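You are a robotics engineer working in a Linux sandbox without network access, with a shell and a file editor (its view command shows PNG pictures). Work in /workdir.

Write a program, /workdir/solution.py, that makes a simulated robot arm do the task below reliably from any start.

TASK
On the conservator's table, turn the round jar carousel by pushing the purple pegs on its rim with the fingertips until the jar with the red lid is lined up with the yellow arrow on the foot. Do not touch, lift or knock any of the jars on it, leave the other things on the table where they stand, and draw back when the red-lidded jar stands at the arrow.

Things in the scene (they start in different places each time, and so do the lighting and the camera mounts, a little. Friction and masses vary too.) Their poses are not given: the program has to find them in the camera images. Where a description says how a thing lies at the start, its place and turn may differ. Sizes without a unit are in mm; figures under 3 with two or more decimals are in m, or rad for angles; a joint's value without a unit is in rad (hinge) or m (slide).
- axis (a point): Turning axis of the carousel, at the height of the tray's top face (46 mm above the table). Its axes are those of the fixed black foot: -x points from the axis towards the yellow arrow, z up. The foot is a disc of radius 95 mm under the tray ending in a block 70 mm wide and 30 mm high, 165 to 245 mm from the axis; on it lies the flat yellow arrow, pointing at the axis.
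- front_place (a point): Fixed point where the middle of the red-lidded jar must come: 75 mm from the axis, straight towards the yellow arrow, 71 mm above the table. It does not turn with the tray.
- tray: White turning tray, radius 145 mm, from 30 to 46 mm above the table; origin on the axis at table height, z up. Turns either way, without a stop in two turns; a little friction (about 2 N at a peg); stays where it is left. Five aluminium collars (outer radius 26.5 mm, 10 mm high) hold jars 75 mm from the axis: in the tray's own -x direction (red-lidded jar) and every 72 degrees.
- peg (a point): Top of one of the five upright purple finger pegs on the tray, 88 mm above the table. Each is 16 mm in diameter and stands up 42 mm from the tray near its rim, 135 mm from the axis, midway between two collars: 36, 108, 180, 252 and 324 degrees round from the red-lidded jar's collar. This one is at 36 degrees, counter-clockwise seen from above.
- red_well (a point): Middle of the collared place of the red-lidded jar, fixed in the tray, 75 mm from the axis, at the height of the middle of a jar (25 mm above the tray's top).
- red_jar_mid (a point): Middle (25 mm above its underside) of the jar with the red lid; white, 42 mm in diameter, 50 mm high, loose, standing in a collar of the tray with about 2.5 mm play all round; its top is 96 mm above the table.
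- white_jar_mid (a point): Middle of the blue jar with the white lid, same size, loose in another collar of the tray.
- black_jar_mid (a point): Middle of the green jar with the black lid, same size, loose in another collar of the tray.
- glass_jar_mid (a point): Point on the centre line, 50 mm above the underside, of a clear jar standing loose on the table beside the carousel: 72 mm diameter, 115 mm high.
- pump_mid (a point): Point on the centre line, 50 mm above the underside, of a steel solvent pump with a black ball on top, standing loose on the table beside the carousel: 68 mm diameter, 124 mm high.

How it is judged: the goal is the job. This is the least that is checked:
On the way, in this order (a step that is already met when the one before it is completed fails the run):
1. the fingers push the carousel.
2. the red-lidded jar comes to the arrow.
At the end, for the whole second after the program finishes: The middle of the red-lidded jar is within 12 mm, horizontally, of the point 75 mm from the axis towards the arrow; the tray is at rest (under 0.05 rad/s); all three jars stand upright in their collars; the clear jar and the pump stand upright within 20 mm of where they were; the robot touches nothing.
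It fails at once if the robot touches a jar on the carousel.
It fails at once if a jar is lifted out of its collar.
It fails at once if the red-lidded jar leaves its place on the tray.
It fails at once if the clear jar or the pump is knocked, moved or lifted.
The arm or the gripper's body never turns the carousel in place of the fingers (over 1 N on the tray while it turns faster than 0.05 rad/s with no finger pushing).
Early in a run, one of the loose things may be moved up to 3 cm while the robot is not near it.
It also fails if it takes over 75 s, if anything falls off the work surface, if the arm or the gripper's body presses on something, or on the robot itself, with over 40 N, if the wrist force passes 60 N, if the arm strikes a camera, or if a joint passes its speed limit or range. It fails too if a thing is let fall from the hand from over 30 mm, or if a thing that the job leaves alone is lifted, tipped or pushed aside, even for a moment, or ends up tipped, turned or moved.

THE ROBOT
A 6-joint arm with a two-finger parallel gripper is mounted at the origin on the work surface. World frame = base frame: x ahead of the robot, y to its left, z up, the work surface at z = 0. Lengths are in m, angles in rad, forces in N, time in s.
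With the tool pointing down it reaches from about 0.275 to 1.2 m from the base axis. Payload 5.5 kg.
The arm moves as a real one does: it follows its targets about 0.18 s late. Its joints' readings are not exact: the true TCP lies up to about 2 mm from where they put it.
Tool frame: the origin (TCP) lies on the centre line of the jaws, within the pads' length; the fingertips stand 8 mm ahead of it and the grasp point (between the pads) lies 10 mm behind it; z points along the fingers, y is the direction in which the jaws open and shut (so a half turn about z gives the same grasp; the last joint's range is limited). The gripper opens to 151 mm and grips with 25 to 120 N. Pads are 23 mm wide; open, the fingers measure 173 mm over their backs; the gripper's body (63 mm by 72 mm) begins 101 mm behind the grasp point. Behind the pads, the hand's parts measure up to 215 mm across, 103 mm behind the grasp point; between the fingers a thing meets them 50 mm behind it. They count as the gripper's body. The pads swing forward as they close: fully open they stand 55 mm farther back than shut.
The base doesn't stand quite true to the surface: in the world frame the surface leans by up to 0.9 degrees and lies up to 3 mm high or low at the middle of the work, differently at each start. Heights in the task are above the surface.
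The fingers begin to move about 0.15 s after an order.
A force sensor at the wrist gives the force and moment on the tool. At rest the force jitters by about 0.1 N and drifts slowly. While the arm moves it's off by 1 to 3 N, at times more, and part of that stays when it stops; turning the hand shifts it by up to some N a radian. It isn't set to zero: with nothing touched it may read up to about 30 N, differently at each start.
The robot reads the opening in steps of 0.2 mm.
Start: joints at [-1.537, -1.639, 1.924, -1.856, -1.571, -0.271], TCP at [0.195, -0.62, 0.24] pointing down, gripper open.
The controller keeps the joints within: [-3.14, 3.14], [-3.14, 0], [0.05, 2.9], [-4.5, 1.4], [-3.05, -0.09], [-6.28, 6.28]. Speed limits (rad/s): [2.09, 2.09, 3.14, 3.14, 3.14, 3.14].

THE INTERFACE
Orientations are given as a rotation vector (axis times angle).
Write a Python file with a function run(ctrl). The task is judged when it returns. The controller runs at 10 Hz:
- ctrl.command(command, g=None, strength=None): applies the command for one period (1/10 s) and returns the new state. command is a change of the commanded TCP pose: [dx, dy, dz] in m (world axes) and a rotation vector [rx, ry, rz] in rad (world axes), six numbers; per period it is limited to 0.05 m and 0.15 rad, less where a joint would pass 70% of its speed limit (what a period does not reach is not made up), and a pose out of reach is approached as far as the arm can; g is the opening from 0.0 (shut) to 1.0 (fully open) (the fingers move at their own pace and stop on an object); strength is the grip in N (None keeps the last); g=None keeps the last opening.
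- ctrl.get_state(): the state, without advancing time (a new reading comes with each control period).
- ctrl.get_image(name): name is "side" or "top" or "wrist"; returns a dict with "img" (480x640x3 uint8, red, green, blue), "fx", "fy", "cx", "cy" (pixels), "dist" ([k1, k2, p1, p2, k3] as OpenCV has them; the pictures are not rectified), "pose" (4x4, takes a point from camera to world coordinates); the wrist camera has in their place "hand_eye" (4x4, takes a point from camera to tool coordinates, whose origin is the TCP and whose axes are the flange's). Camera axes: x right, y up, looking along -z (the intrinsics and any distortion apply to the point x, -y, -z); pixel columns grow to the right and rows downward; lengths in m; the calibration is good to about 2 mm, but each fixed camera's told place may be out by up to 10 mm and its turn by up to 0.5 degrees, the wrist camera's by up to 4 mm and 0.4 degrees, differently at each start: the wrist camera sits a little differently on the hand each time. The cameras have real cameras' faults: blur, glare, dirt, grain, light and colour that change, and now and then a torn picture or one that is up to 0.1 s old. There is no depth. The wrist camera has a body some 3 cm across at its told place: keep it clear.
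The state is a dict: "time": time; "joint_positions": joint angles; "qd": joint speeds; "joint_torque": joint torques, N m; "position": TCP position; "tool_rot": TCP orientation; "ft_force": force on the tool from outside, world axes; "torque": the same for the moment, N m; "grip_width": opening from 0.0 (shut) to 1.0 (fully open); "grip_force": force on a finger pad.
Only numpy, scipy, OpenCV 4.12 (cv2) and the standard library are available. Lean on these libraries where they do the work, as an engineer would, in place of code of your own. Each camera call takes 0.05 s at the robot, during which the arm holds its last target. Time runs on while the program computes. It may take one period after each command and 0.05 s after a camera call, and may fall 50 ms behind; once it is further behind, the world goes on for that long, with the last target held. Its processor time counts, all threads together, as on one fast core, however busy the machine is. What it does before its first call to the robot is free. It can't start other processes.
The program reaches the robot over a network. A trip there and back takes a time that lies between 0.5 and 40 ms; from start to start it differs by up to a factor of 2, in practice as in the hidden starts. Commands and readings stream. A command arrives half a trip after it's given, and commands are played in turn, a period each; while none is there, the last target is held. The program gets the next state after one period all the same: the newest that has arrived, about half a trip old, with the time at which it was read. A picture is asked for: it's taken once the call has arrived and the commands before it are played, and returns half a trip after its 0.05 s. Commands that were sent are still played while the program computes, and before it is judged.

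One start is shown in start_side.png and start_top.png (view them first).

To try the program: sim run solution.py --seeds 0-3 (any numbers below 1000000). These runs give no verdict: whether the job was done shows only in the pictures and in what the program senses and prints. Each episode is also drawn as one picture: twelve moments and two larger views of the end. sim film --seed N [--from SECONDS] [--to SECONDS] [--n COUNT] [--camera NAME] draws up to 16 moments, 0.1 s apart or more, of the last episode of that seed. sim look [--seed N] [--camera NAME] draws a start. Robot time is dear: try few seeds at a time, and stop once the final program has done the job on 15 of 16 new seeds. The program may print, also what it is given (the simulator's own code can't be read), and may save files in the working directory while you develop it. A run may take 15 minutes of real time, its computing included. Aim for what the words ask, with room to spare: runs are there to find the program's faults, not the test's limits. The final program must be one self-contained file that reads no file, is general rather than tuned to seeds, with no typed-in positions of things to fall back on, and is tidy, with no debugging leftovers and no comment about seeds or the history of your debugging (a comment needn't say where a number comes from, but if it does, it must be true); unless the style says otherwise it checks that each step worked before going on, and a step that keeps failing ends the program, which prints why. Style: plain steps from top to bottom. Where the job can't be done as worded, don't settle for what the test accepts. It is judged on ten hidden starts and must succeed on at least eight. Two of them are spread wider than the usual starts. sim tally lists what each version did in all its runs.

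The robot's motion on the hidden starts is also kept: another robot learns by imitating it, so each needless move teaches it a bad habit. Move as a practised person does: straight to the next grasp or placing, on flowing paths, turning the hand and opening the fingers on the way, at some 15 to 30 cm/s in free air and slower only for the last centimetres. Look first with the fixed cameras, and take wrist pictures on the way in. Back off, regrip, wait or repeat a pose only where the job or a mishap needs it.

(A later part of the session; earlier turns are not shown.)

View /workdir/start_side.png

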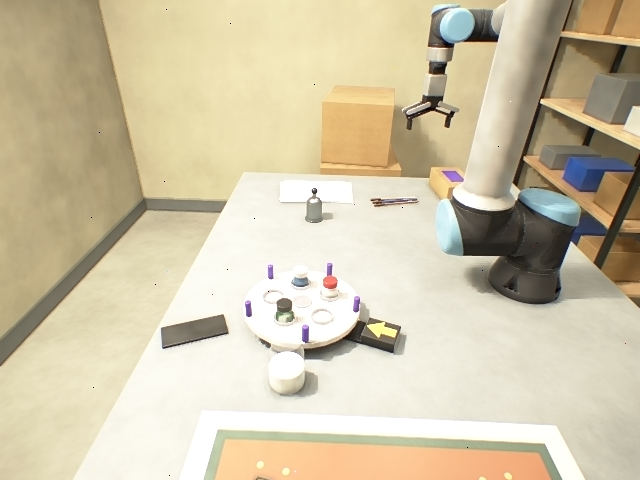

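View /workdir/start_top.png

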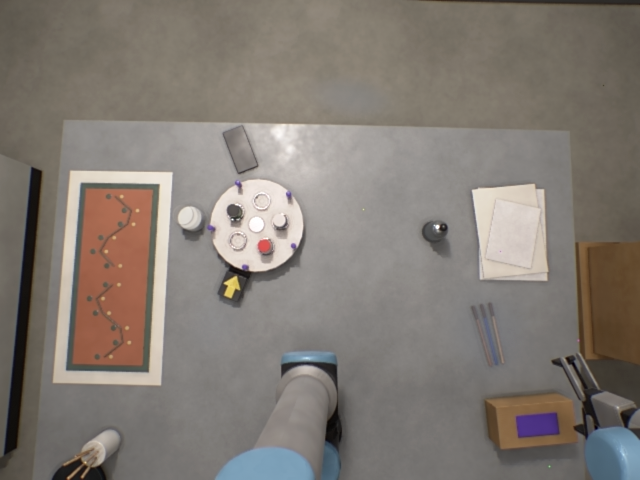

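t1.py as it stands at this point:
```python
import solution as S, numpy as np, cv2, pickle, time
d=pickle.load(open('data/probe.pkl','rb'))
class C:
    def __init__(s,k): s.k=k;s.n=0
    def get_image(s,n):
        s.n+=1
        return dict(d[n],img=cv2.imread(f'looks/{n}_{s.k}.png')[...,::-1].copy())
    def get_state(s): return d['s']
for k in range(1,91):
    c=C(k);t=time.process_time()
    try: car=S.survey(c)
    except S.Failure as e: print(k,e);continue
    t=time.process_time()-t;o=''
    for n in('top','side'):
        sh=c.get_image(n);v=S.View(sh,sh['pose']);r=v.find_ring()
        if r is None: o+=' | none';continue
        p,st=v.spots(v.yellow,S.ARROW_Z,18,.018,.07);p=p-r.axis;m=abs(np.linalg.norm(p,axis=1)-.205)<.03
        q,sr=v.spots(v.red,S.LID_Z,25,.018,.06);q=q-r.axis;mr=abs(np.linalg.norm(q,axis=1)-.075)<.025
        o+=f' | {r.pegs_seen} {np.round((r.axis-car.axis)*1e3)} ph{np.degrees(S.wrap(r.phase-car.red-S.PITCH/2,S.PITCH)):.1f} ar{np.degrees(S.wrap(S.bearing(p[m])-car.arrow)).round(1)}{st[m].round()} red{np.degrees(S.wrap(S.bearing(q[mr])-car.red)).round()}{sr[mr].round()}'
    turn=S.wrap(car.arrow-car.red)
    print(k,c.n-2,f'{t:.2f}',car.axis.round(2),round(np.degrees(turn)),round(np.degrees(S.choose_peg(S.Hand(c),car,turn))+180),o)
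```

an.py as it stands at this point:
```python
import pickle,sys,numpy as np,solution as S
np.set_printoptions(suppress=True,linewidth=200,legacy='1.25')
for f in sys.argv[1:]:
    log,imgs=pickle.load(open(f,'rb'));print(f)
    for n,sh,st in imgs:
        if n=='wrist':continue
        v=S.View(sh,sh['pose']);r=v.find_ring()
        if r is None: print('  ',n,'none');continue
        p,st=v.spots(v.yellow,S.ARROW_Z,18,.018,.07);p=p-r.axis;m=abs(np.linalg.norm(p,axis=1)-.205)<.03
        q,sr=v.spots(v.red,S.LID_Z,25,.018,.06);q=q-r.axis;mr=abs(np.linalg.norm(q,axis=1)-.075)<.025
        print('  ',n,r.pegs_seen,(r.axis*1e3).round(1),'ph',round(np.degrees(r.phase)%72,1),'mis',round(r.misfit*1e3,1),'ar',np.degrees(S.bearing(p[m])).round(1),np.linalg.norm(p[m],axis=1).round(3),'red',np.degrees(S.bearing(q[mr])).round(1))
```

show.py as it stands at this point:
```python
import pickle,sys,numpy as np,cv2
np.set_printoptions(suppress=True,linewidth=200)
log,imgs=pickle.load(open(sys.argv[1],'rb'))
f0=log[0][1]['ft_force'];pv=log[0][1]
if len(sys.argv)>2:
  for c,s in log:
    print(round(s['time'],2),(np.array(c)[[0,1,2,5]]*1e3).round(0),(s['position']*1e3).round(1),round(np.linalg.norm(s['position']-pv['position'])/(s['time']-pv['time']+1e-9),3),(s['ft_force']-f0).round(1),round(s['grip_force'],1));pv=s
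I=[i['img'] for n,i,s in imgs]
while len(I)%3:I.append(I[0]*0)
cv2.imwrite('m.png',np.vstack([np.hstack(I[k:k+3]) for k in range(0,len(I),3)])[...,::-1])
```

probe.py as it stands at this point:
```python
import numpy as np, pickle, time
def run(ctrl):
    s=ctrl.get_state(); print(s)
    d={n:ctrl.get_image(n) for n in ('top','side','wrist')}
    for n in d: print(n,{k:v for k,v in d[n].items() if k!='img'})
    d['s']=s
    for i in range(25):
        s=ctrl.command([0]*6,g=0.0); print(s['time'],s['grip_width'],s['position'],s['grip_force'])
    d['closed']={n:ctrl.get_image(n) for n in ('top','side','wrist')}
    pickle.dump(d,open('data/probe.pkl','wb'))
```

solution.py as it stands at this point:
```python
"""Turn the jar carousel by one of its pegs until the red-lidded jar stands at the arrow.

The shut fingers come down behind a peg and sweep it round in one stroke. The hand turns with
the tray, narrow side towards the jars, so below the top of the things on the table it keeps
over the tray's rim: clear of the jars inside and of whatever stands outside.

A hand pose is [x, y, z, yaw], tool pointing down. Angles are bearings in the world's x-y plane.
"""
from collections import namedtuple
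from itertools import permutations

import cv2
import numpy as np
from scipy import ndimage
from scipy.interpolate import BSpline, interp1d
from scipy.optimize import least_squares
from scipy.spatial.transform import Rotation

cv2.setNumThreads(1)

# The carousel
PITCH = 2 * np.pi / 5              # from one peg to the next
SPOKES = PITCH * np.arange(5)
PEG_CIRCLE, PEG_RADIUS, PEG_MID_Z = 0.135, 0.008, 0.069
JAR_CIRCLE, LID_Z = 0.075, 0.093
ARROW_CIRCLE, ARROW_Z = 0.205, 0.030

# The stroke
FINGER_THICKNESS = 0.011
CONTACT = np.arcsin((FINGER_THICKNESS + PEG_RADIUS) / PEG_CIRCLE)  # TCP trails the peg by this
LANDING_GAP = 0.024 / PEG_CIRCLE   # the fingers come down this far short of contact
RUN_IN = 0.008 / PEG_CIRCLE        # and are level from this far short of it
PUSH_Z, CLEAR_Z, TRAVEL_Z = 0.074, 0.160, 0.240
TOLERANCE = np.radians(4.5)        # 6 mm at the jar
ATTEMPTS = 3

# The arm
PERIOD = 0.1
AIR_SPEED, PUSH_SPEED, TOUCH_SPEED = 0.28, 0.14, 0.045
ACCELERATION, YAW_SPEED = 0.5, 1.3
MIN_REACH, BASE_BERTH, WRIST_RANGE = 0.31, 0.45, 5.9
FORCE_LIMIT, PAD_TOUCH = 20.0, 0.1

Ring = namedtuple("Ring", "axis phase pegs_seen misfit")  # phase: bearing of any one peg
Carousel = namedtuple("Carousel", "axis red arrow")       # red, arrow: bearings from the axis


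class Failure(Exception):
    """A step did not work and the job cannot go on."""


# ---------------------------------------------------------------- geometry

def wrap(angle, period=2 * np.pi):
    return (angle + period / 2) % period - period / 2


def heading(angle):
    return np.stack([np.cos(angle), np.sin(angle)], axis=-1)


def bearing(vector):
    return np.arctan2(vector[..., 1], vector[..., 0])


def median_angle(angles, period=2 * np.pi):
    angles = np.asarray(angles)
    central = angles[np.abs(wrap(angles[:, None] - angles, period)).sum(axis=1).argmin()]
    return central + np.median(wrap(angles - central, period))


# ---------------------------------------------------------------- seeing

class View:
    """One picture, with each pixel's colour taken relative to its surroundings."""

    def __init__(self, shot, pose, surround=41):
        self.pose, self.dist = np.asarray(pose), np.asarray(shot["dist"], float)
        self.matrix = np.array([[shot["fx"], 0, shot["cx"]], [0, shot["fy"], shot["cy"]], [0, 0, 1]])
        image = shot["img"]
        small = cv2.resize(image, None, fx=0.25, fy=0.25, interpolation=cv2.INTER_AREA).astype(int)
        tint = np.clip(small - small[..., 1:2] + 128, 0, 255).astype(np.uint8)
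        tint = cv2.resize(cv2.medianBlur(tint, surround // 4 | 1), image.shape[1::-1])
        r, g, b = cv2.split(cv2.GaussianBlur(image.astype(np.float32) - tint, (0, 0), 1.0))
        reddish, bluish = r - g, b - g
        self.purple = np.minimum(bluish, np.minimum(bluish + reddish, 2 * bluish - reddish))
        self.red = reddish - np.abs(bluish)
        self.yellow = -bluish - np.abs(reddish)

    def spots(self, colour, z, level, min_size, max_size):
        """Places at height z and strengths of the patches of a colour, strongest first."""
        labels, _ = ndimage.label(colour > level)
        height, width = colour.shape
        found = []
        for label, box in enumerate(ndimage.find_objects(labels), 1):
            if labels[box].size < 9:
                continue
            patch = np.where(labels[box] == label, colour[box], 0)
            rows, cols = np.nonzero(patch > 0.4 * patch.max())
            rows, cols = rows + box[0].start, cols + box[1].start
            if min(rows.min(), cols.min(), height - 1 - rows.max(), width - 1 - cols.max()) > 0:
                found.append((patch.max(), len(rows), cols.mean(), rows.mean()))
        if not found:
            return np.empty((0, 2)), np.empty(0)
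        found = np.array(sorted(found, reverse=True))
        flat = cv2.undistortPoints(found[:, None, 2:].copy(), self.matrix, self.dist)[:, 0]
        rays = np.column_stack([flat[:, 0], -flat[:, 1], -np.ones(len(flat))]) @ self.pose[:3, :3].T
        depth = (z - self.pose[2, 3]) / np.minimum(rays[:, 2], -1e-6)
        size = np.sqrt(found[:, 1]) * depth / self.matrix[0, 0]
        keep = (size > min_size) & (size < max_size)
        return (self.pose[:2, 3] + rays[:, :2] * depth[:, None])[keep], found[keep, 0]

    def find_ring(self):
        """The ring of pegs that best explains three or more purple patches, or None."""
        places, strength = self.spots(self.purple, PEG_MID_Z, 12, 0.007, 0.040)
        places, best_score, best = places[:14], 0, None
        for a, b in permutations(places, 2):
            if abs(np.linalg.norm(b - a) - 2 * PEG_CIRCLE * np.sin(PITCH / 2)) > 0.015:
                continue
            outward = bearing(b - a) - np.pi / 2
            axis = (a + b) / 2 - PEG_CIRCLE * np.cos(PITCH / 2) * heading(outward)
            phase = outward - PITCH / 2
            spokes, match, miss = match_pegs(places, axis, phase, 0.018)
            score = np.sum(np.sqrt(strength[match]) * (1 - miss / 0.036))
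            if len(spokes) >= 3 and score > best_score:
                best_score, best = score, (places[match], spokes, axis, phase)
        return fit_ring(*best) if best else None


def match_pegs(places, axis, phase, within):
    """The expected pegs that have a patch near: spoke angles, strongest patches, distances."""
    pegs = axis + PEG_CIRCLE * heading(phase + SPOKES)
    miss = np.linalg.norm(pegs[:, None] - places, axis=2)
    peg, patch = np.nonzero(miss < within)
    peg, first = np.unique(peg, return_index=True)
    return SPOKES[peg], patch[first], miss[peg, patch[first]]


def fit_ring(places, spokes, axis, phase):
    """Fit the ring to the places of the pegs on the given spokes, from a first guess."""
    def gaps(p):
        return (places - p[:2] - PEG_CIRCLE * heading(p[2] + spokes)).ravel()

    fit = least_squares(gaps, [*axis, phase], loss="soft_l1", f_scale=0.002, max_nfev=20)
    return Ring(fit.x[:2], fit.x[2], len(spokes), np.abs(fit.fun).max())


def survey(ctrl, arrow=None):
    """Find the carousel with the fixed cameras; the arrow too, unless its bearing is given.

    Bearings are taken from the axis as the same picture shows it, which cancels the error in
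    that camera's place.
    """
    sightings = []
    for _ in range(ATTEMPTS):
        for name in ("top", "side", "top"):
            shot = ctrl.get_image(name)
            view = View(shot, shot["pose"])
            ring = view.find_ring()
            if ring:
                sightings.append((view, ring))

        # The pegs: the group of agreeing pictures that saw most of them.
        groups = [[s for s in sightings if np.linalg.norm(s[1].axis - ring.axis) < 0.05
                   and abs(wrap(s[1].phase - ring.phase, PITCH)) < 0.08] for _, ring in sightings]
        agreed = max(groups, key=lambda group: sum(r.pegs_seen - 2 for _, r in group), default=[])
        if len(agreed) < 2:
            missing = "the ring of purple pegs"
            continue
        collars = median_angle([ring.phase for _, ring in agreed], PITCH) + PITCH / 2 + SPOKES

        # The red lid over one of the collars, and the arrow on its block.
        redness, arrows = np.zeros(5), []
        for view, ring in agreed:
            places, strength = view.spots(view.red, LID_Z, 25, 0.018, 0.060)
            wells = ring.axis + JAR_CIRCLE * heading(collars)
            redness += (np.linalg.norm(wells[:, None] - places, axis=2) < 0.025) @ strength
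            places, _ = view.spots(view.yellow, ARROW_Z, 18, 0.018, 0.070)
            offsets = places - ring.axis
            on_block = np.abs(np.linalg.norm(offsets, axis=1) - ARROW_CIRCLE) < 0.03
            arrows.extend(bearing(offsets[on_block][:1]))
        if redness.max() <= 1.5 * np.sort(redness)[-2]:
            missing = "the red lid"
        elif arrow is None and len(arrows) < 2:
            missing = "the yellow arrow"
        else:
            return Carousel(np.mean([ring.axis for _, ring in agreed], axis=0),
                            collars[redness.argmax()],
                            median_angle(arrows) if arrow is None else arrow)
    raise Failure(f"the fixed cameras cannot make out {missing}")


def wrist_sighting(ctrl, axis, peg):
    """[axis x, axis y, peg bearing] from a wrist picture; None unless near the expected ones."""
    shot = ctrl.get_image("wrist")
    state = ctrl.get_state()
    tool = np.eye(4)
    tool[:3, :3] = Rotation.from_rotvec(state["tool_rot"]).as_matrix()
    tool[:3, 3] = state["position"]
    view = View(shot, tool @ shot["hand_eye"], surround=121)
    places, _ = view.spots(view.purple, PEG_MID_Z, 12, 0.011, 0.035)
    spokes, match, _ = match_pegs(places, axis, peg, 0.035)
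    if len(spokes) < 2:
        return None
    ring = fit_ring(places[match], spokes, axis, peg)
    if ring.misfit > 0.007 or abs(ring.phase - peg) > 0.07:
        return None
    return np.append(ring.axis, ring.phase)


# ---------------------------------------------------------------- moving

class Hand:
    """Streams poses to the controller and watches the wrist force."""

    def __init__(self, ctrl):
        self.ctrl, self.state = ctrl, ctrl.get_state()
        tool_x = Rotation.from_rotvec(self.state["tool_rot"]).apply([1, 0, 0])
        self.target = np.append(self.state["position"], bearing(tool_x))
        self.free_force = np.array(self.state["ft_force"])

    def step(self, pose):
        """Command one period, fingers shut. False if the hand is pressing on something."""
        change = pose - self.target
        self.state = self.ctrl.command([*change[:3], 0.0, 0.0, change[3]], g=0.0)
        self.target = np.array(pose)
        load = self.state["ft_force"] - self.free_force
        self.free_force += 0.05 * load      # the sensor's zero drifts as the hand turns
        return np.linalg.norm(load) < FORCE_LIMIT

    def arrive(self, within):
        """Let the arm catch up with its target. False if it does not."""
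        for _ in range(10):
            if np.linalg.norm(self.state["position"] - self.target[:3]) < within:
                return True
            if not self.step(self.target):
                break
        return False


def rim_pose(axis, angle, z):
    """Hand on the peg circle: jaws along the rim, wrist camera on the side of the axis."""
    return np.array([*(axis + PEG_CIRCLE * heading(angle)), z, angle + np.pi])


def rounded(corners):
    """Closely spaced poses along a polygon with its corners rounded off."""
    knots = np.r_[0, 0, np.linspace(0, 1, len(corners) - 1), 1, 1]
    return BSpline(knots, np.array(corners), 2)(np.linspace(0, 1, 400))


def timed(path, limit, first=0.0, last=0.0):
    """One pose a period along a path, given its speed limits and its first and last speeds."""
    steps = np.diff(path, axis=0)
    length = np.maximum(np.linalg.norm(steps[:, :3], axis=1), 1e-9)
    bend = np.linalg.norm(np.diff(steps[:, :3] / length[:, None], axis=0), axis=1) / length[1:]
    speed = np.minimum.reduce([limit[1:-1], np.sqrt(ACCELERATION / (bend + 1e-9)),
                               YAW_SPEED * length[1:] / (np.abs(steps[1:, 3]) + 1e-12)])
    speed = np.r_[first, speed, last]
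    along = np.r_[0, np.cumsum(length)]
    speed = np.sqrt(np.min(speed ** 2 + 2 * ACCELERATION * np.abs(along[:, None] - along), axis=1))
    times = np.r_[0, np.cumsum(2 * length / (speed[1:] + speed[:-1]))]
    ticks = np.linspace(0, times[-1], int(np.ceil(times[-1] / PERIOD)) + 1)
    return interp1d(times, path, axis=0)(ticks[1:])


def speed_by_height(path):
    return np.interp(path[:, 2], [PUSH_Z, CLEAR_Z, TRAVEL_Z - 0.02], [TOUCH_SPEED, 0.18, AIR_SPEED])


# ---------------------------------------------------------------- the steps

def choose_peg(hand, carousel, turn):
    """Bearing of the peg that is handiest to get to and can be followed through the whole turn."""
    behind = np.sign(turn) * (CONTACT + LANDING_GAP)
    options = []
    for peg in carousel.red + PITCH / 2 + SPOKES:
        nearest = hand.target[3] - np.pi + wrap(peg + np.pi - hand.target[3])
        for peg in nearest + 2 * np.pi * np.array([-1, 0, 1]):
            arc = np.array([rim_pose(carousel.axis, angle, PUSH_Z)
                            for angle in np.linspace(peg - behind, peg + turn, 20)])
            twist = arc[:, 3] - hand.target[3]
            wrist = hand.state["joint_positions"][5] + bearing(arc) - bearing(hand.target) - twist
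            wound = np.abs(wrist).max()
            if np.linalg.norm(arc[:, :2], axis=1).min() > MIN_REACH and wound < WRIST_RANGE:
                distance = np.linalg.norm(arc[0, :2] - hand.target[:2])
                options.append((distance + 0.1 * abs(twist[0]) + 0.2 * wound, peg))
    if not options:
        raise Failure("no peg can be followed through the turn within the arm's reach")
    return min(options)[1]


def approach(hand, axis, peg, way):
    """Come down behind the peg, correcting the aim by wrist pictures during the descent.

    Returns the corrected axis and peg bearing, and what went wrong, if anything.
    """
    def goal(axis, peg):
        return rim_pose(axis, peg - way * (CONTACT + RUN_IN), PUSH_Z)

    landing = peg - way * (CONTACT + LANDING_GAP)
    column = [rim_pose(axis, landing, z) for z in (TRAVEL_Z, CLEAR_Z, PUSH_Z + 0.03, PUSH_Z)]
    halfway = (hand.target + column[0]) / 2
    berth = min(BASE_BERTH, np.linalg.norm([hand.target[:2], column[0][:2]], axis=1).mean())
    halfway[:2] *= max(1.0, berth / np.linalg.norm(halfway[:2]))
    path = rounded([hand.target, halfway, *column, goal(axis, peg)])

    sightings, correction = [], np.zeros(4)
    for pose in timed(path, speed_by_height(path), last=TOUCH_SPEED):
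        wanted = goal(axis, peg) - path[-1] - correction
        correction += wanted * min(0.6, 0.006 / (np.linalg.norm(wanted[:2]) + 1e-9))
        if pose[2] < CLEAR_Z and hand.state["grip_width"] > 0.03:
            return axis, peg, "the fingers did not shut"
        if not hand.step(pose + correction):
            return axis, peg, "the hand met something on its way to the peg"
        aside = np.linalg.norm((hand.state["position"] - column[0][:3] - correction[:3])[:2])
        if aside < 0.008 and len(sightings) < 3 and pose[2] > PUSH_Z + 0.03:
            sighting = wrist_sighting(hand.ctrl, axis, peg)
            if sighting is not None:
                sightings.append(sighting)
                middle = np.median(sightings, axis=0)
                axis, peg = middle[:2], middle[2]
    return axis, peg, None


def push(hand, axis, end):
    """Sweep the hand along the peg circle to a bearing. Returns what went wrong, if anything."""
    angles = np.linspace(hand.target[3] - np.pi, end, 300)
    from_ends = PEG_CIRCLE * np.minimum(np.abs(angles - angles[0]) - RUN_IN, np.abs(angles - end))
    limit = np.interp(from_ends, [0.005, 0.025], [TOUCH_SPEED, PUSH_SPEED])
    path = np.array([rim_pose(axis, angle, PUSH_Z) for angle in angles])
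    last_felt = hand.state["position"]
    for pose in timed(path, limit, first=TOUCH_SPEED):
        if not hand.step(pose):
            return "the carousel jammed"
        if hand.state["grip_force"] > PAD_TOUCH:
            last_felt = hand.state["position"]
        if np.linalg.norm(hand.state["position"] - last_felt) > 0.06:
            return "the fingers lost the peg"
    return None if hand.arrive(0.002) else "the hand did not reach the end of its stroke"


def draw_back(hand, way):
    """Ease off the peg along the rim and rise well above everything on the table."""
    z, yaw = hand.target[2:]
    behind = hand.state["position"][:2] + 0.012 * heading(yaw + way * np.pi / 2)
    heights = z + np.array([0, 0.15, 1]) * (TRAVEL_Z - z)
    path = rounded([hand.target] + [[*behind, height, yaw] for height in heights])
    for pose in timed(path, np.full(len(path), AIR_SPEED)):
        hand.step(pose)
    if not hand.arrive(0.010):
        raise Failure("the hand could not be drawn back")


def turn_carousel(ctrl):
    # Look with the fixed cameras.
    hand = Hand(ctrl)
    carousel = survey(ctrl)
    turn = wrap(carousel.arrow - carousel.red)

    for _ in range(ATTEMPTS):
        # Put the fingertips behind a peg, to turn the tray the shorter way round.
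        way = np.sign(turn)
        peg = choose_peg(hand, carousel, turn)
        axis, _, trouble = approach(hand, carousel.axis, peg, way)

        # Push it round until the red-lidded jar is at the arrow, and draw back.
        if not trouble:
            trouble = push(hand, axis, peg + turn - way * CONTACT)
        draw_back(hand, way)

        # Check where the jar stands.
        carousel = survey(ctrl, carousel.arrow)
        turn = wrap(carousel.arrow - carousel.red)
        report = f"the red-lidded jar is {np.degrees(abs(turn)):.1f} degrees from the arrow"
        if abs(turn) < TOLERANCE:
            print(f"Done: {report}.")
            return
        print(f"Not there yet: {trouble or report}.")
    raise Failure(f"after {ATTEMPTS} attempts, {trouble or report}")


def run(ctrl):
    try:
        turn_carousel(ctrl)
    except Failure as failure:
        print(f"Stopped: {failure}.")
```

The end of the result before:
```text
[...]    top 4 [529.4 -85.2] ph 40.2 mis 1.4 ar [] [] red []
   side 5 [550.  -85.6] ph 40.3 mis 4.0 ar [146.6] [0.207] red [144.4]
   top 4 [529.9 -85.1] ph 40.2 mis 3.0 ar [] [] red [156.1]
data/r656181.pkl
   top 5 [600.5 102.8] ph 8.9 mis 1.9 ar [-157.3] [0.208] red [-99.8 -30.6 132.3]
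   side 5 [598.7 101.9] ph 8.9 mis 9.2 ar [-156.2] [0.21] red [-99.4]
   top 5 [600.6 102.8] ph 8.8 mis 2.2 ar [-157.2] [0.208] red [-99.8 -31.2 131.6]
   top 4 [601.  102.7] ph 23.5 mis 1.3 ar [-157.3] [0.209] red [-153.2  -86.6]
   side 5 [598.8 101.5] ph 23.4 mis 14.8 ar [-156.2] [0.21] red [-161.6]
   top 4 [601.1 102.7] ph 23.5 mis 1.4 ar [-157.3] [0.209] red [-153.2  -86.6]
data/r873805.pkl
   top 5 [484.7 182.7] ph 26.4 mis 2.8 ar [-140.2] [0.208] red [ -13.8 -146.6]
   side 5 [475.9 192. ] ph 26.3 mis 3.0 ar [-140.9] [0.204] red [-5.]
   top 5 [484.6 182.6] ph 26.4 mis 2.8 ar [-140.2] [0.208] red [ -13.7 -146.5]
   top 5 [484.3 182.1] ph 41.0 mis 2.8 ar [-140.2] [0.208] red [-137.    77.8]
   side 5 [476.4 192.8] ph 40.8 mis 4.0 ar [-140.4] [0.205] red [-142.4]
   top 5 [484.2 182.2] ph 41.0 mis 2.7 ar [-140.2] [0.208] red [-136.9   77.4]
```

```bash
cd /workdir; python3 - <<'E'
s=open('solution.py').read()
s=s.replace('''            redness += (np.linalg.norm(wells[:, None] - places, axis=2) < 0.025) @ strength
''','''            over_well = np.linalg.norm(wells[:, None] - places, axis=2) < 0.025
            redness = np.maximum(redness, (over_well * strength).max(axis=1, initial=0))
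''')
open('solution.py','w').write(s)
E
python3 t1.py | grep -v '^[0-9]* 3 '; cat solution.py tail.py > dev.py; for s in 48 51 76; do sim run dev.py --seeds $s; done | tee o.txt; python3 an.py $(grep -o 'data/r.*pkl' o.txt); sim film --seed 51 --from 4.3 --to 7.8 --n 12 --camera wrist
```

```text
seed 48: ran (12.37 s)
  peaks (forces smoothed over 0.04 s; joint_speed as a share of its limit): {'wrist_N': 3.44, 'joint_speed': 0.44}
  printed:
    survey 0.21 (array([517.2, 116.1]), 49.6, -137.9)
    choose_peg 0.21 -274.4
    wrist_sighting 4.28 (0.203, array([ 513.7,  117.5, -273.6]))
    wrist_sighting 4.47 (0.189, array([ 513.1,  115.9, -273.4]))
    wrist_sighting 4.64 (0.174, array([ 511.3,  116.3, -274.1]))
    survey 11.07 (array([517.6, 116.4]), 222.5, -137.9)
    Done: the red-lidded jar is 0.5 degrees from the arrow.
    data/r69231.pkl
seed 48 drawn, picture: /workdir/pics/film_8_48.png
1 run
seed 51: ran (10.71 s)
  peaks (forces smoothed over 0.04 s; joint_speed as a share of its limit): {'wrist_N': 3.52, 'joint_speed': 0.43}
  printed:
    survey 0.25 (array([ 553.1, -100.5]), 21.2, 136.1)
    choose_peg 0.25 -230.8
    wrist_sighting 3.64 (0.192, array([ 561.2, -103.5, -229.9]))
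    wrist_sighting 3.83 (0.174, array([ 559.7, -106.4, -230. ]))
    wrist_sighting 4.03 (0.156, array([ 559.5, -106.8, -229.9]))
    survey 9.39 (array([ 553., -101.]), -223.3, 136.1)
    Done: the red-lidded jar is 0.6 degrees from the arrow.
    data/r859119.pkl
seed 51 drawn, picture: /workdir/pics/film_9_51.png
1 run
seed 76: ran (10.2 s)
  peaks (forces smoothed over 0.04 s; joint_speed as a share of its limit): {'wrist_N': 3.46, 'joint_speed': 0.41}
  printed:
    survey 0.23 (array([589.5, 219.3]), 153.4, -156.7)
    choose_peg 0.23 -170.6
    wrist_sighting 4.21 (0.201, array([ 588.9,  223.6, -170. ]))
    wrist_sighting 4.38 (0.189, array([ 588.9,  221.9, -170.1]))
    wrist_sighting 4.56 (0.173, array([ 589. ,  221.2, -170.1]))
    survey 8.89 (array([589.7, 219. ]), 201.8, -156.7)
    Done: the red-lidded jar is 1.6 degrees from the arrow.
    data/r213506.pkl
seed 76 drawn, picture: /workdir/pics/film_10_76.png
1 run
data/r69231.pkl
   top 5 [518.9 112.6] ph 13.6 mis 1.3 ar [-138.] [0.207] red [49.3]
   side 5 [513.7 122.9] ph 14.1 mis 3.2 ar [-136.8] [0.21] red [53.1]
   top 5 [518.9 112.7] ph 13.6 mis 1.1 ar [-137.9] [0.207] red [49.2]
   top 3 [519.4 113.1] ph 42.5 mis 1.2 ar [] [] red []
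   side 5 [514.  123.1] ph 42.8 mis 3.2 ar [-136.5] [0.212] red [-139.5]
   top 3 [519.4 113.1] ph 42.5 mis 1.2 ar [] [] red []
data/r859119.pkl
   top 5 [553.6 -98.5] ph 57.2 mis 1.9 ar [136.1] [0.208] red [22.7]
   side 5 [ 552.3 -104.7] ph 57.5 mis 1.6 ar [136.6] [0.206] red [27.8]
   top 5 [553.6 -98.5] ph 57.2 mis 1.9 ar [136.1] [0.208] red [22.7]
   top 5 [553.5 -98.3] ph 28.7 mis 1.9 ar [136.1] [0.208] red [135.8]
   side 5 [ 552.  -106.2] ph 29.0 mis 12.4 ar [136.4] [0.207] red [130.9]
   top 5 [553.5 -98.3] ph 28.7 mis 1.9 ar [136.1] [0.208] red [135.8]
data/r213506.pkl
   top 5 [590.4 227.2] ph 45.4 mis 1.2 ar [-156.7] [0.206] red [155.3]
   side 5 [587.3 203.6] ph 44.6 mis 2.3 ar [-157.8] [0.206] red [145.2]
   top 5 [590.9 227.2] ph 45.6 mis 0.9 ar [-156.6] [0.205] red [155.2]
   top 4 [590.9 226.8] ph 21.8 mis 0.6 ar [-156.6] [0.206] red []
   side 5 [587.2 203.3] ph 21.2 mis 4.7 ar [-158.] [0.205] red [-165.1]
   top 4 [591.1 226.8] ph 21.9 mis 0.9 ar [-156.6] [0.207] red []
picture: /workdir/pics/part_0_51.png
```

View /workdir/pics/part_0_51.png

View /workdir/pics/film_8_48.png

```bash
cd /workdir; sim film --seed 51 --from 5.4 --to 7.4 --n 4 --camera side; python3 show.py data/r69231.pkl
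```

View /workdir/m.png

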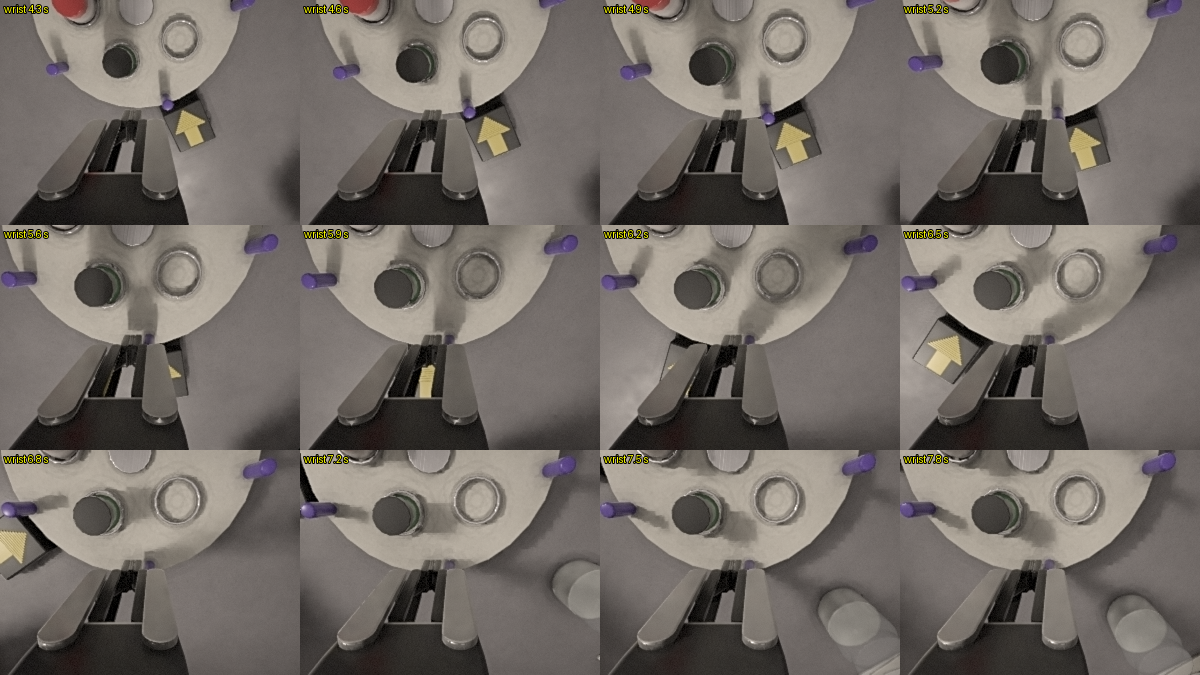

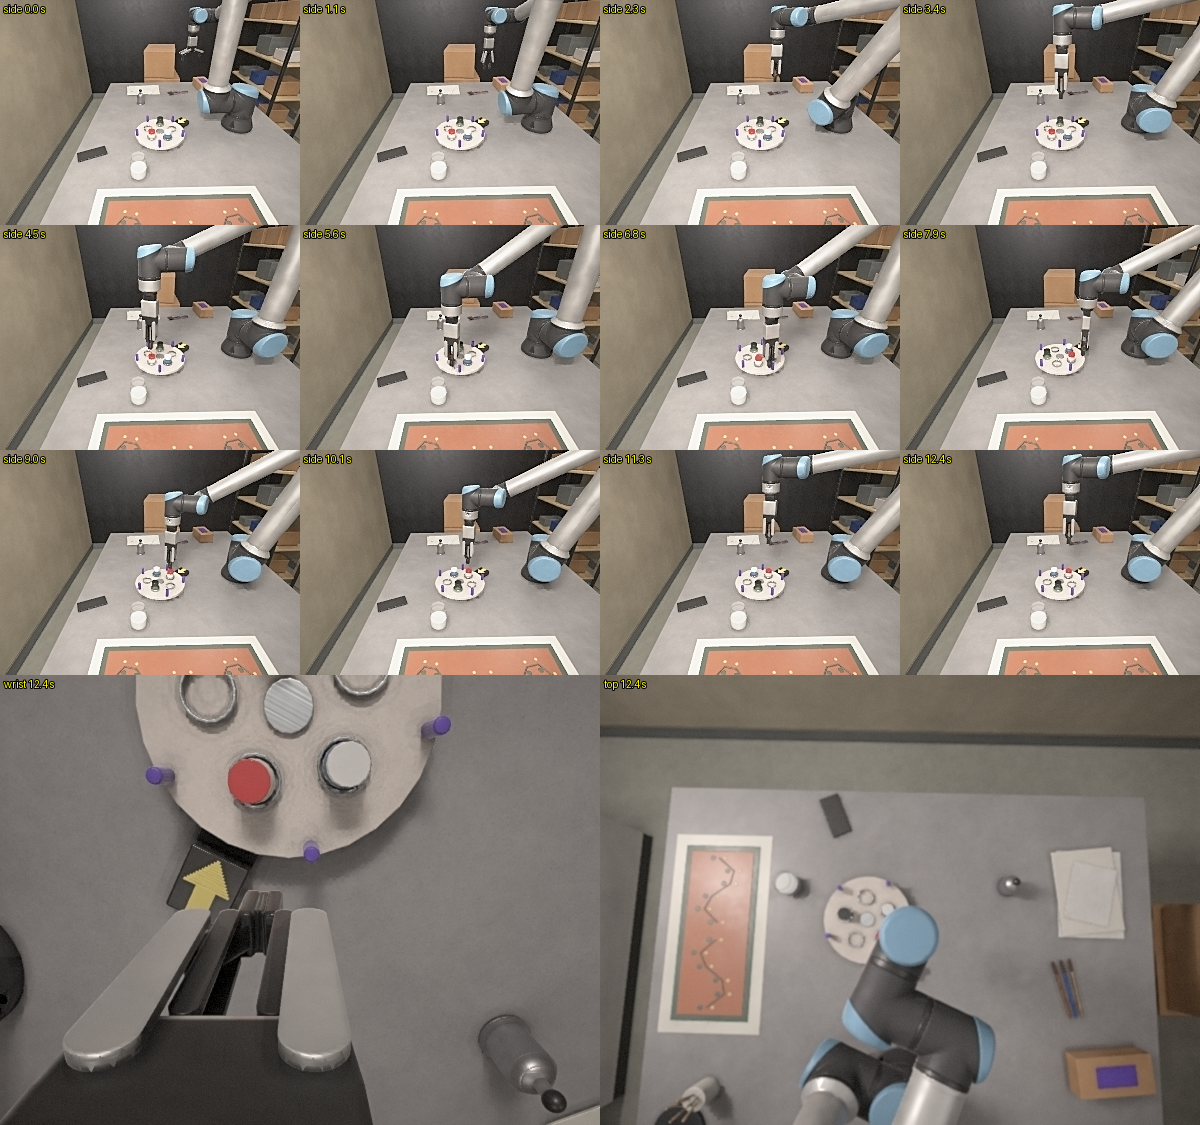

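```text
picture: /workdir/pics/part_1_51.png
```

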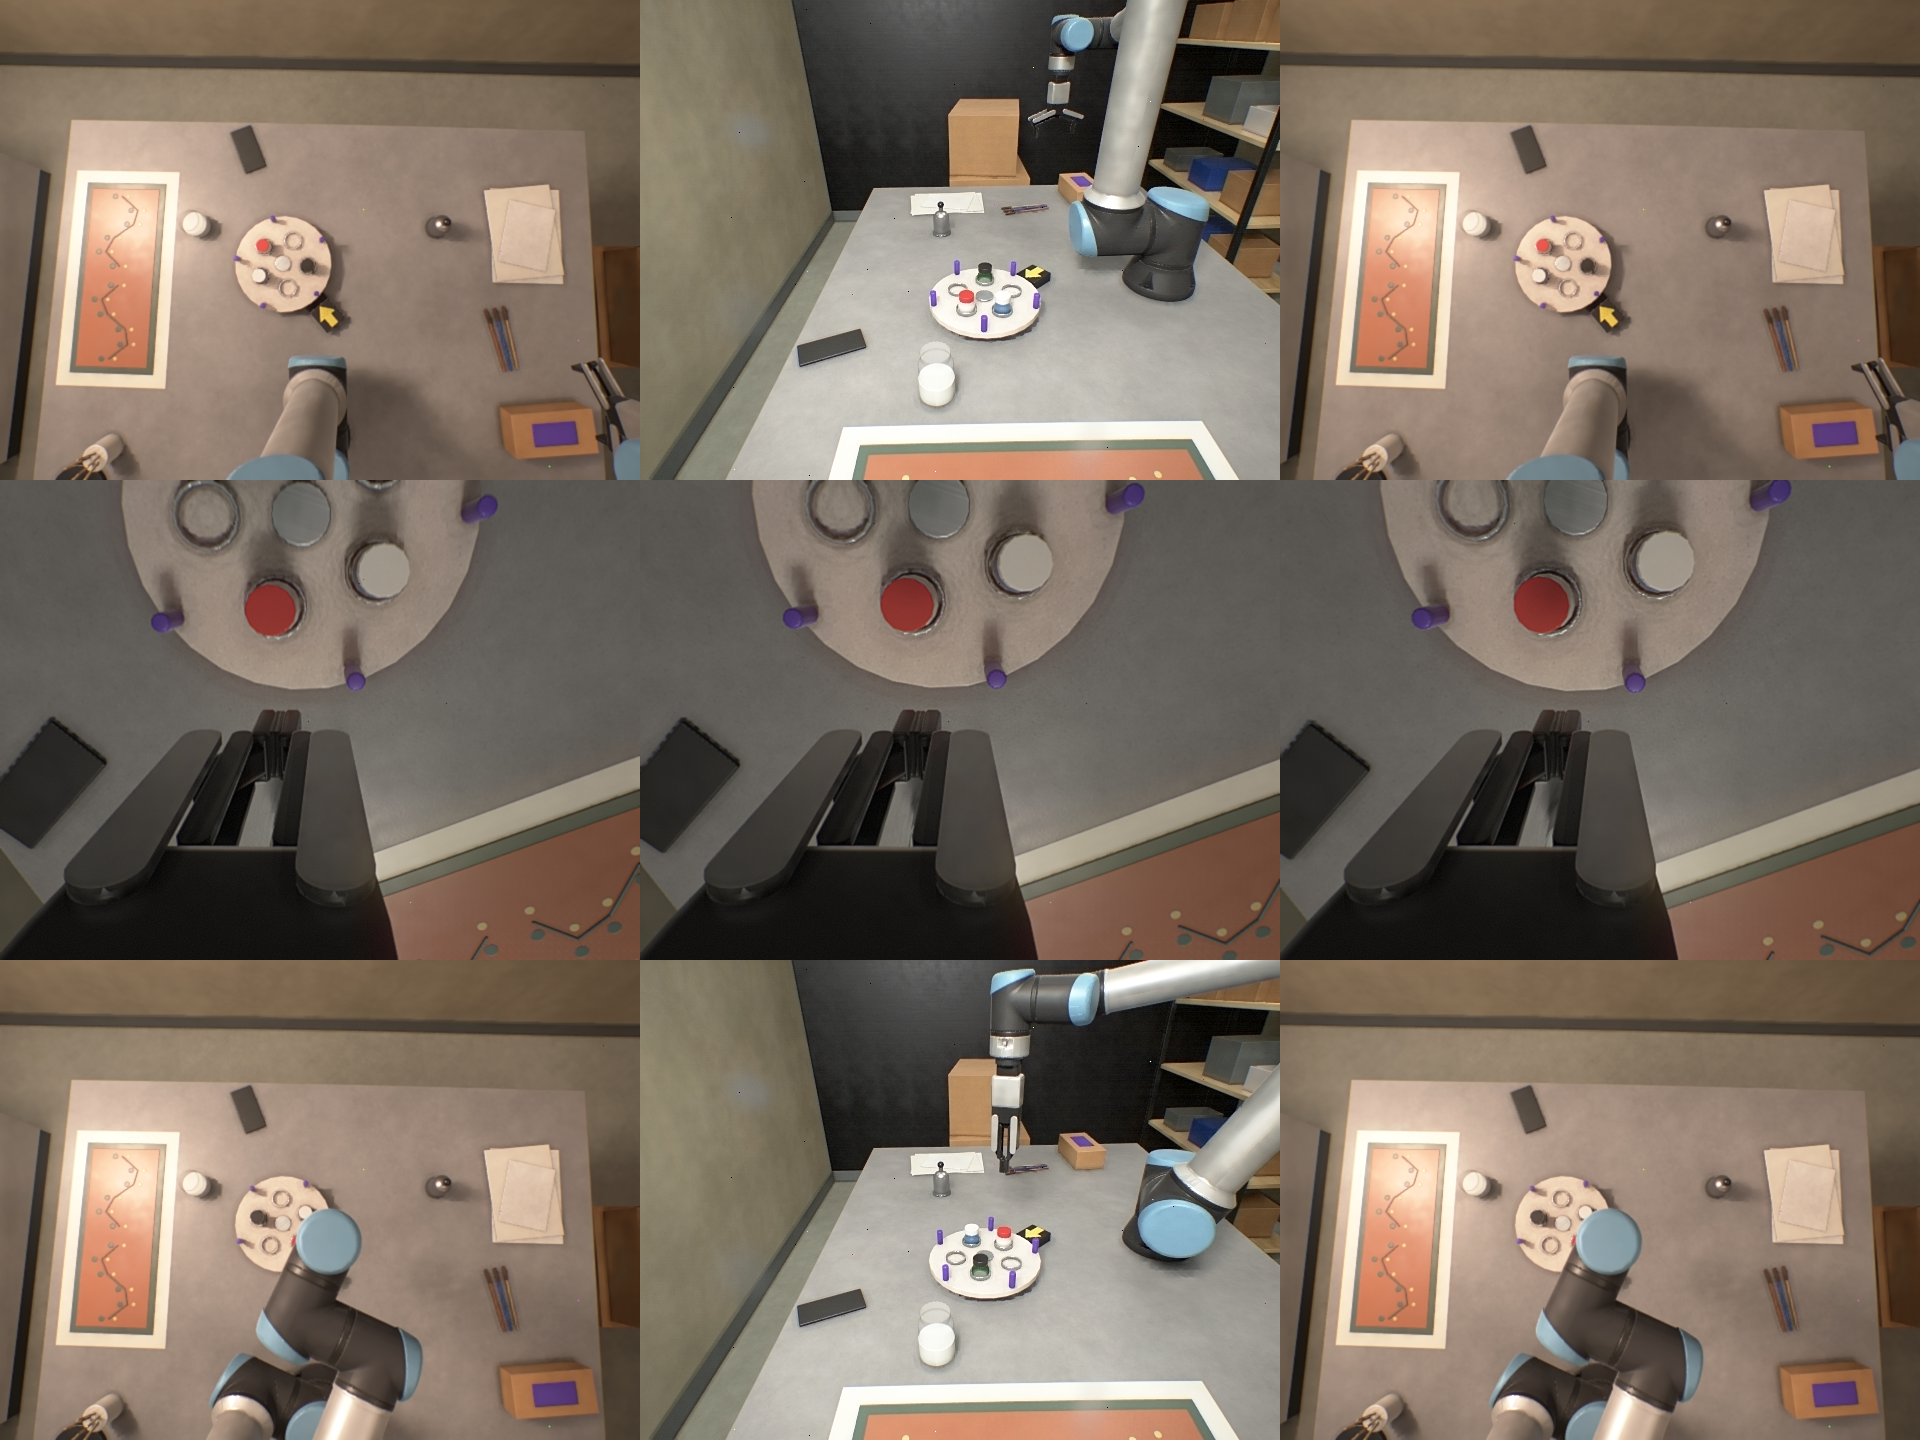

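```bash
cd /workdir; python3 - <<'E'
s=open('solution.py').read()
s=s.replace("FINGER_THICKNESS = 0.011","FINGER_THICKNESS = 0.010")
s=s.replace('''    for peg in carousel.red + PITCH / 2 + SPOKES:
        nearest = hand.target[3] - np.pi + wrap(peg + np.pi''','''    for spoke in carousel.red + PITCH / 2 + SPOKES:
        nearest = hand.target[3] - np.pi + wrap(spoke + np.pi''')
s=s.replace("return axis, peg, None",'''if not sightings:
        print("The wrist camera did not find the pegs; aiming by the fixed cameras.")
    return axis, None''').replace("return axis, peg, ","return axis, ").replace("axis, _, trouble","axis, trouble").replace("Returns the corrected axis and peg bearing, and","Returns the corrected axis, and")
open('solution.py','w').write(s)
E
cat > t2.py <<'E'
import solution as S,numpy as np,pickle
d=pickle.load(open('data/probe.pkl','rb'))
class C:
    def __init__(s): s.s=dict(d['s'],grip_width=0,grip_force=1);s.P=[];s.c=[]
    def get_state(s):return s.s
    def command(s,c,g):
        s.s=dict(s.s,position=s.s['position']+c[:3]);s.P.append(s.s['position']);s.c.append(c);return s.s
S.wrist_sighting=lambda c,a,p:np.append(a,p)
rng=np.random.default_rng(0);R=[];bad=[]
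for i in range(800):
    ax=rng.uniform([.38,-.32],[.78,.32]);ar=np.pi+rng.uniform(-1.3,1.3);t=rng.uniform(.1,np.pi)*rng.choice([-1,1])
    c=C();h=S.Hand(c);w=np.sign(t)
    try:p=S.choose_peg(h,S.Carousel(ax,ar-t,ar),t)
    except S.Failure: bad.append((ax,t));continue
    assert S.approach(h,ax,p,w)[1] is None and S.push(h,ax,p+t-w*S.CONTACT) is None
    S.draw_back(h,w);P=np.array(c.P);cc=np.array(c.c);r=np.linalg.norm(P[:,:2]-ax,axis=1)
    R.append([np.linalg.norm(P[:,:2],axis=1).min(),np.linalg.norm(cc[:,:3],axis=1).max(),abs(cc[:,5]).max(),P[abs(r-.135)>.003,2].min(),len(P)/10])
print(np.min(R,0),np.max(R,0),bad)
E
python3 t2.py
cat solution.py tail.py > dev.py; cat >> dev.py <<'E'
MIN_REACH=0.47
_push=push;_n=[]
def push(hand,axis,end):
    if not _n: end+=0.25*np.sign(end-(hand.target[3]-np.pi))
    _n.append(1);return _push(hand,axis,end)
E
sim run dev.py --seeds 44
```

```text
[0.28509422 0.02599272 0.03392538 0.20854342 5.1       ] [ 0.64695599  0.02799972  0.12996891  0.23933511 10.9       ] []
seed 44: ran (16.4 s, 0.06 s of it while the program computed)
  peaks (forces smoothed over 0.04 s; joint_speed as a share of its limit): {'wrist_N': 3.84, 'joint_speed': 0.32}
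  printed:
    survey 0.21 (array([ 546.4, -108.9]), -31.9, -166.8)
    choose_peg 0.21 -283.9
    wrist_sighting 3.58 (0.194, array([ 547.4, -102.9, -283.5]))
    wrist_sighting 3.76 (0.176, array([ 547.5, -103.2, -283.4]))
    wrist_sighting 3.94 (0.157, array([ 547.2, -103.4, -283.4]))
    survey 9.87 (array([ 546.4, -109.8]), -178.7, -166.8)
    Not there yet: the red-lidded jar is 11.9 degrees from the arrow.
    choose_peg 9.87 -358.7
    wrist_sighting 11.04 (0.214, array([ 545. , -112. , -356.9]))
    wrist_sighting 11.22 (0.191, array([ 544.7, -111.8, -357.4]))
    wrist_sighting 11.41 (0.17, array([ 544.4, -111.4, -357.7]))
    survey 15.03 (array([ 546.2, -109.8]), -168.6, -166.8)
    Done: the red-lidded jar is 1.8 degrees from the arrow.
    data/r161672.pkl
seed 44 drawn, picture: /workdir/pics/film_11_44.png
1 run
```

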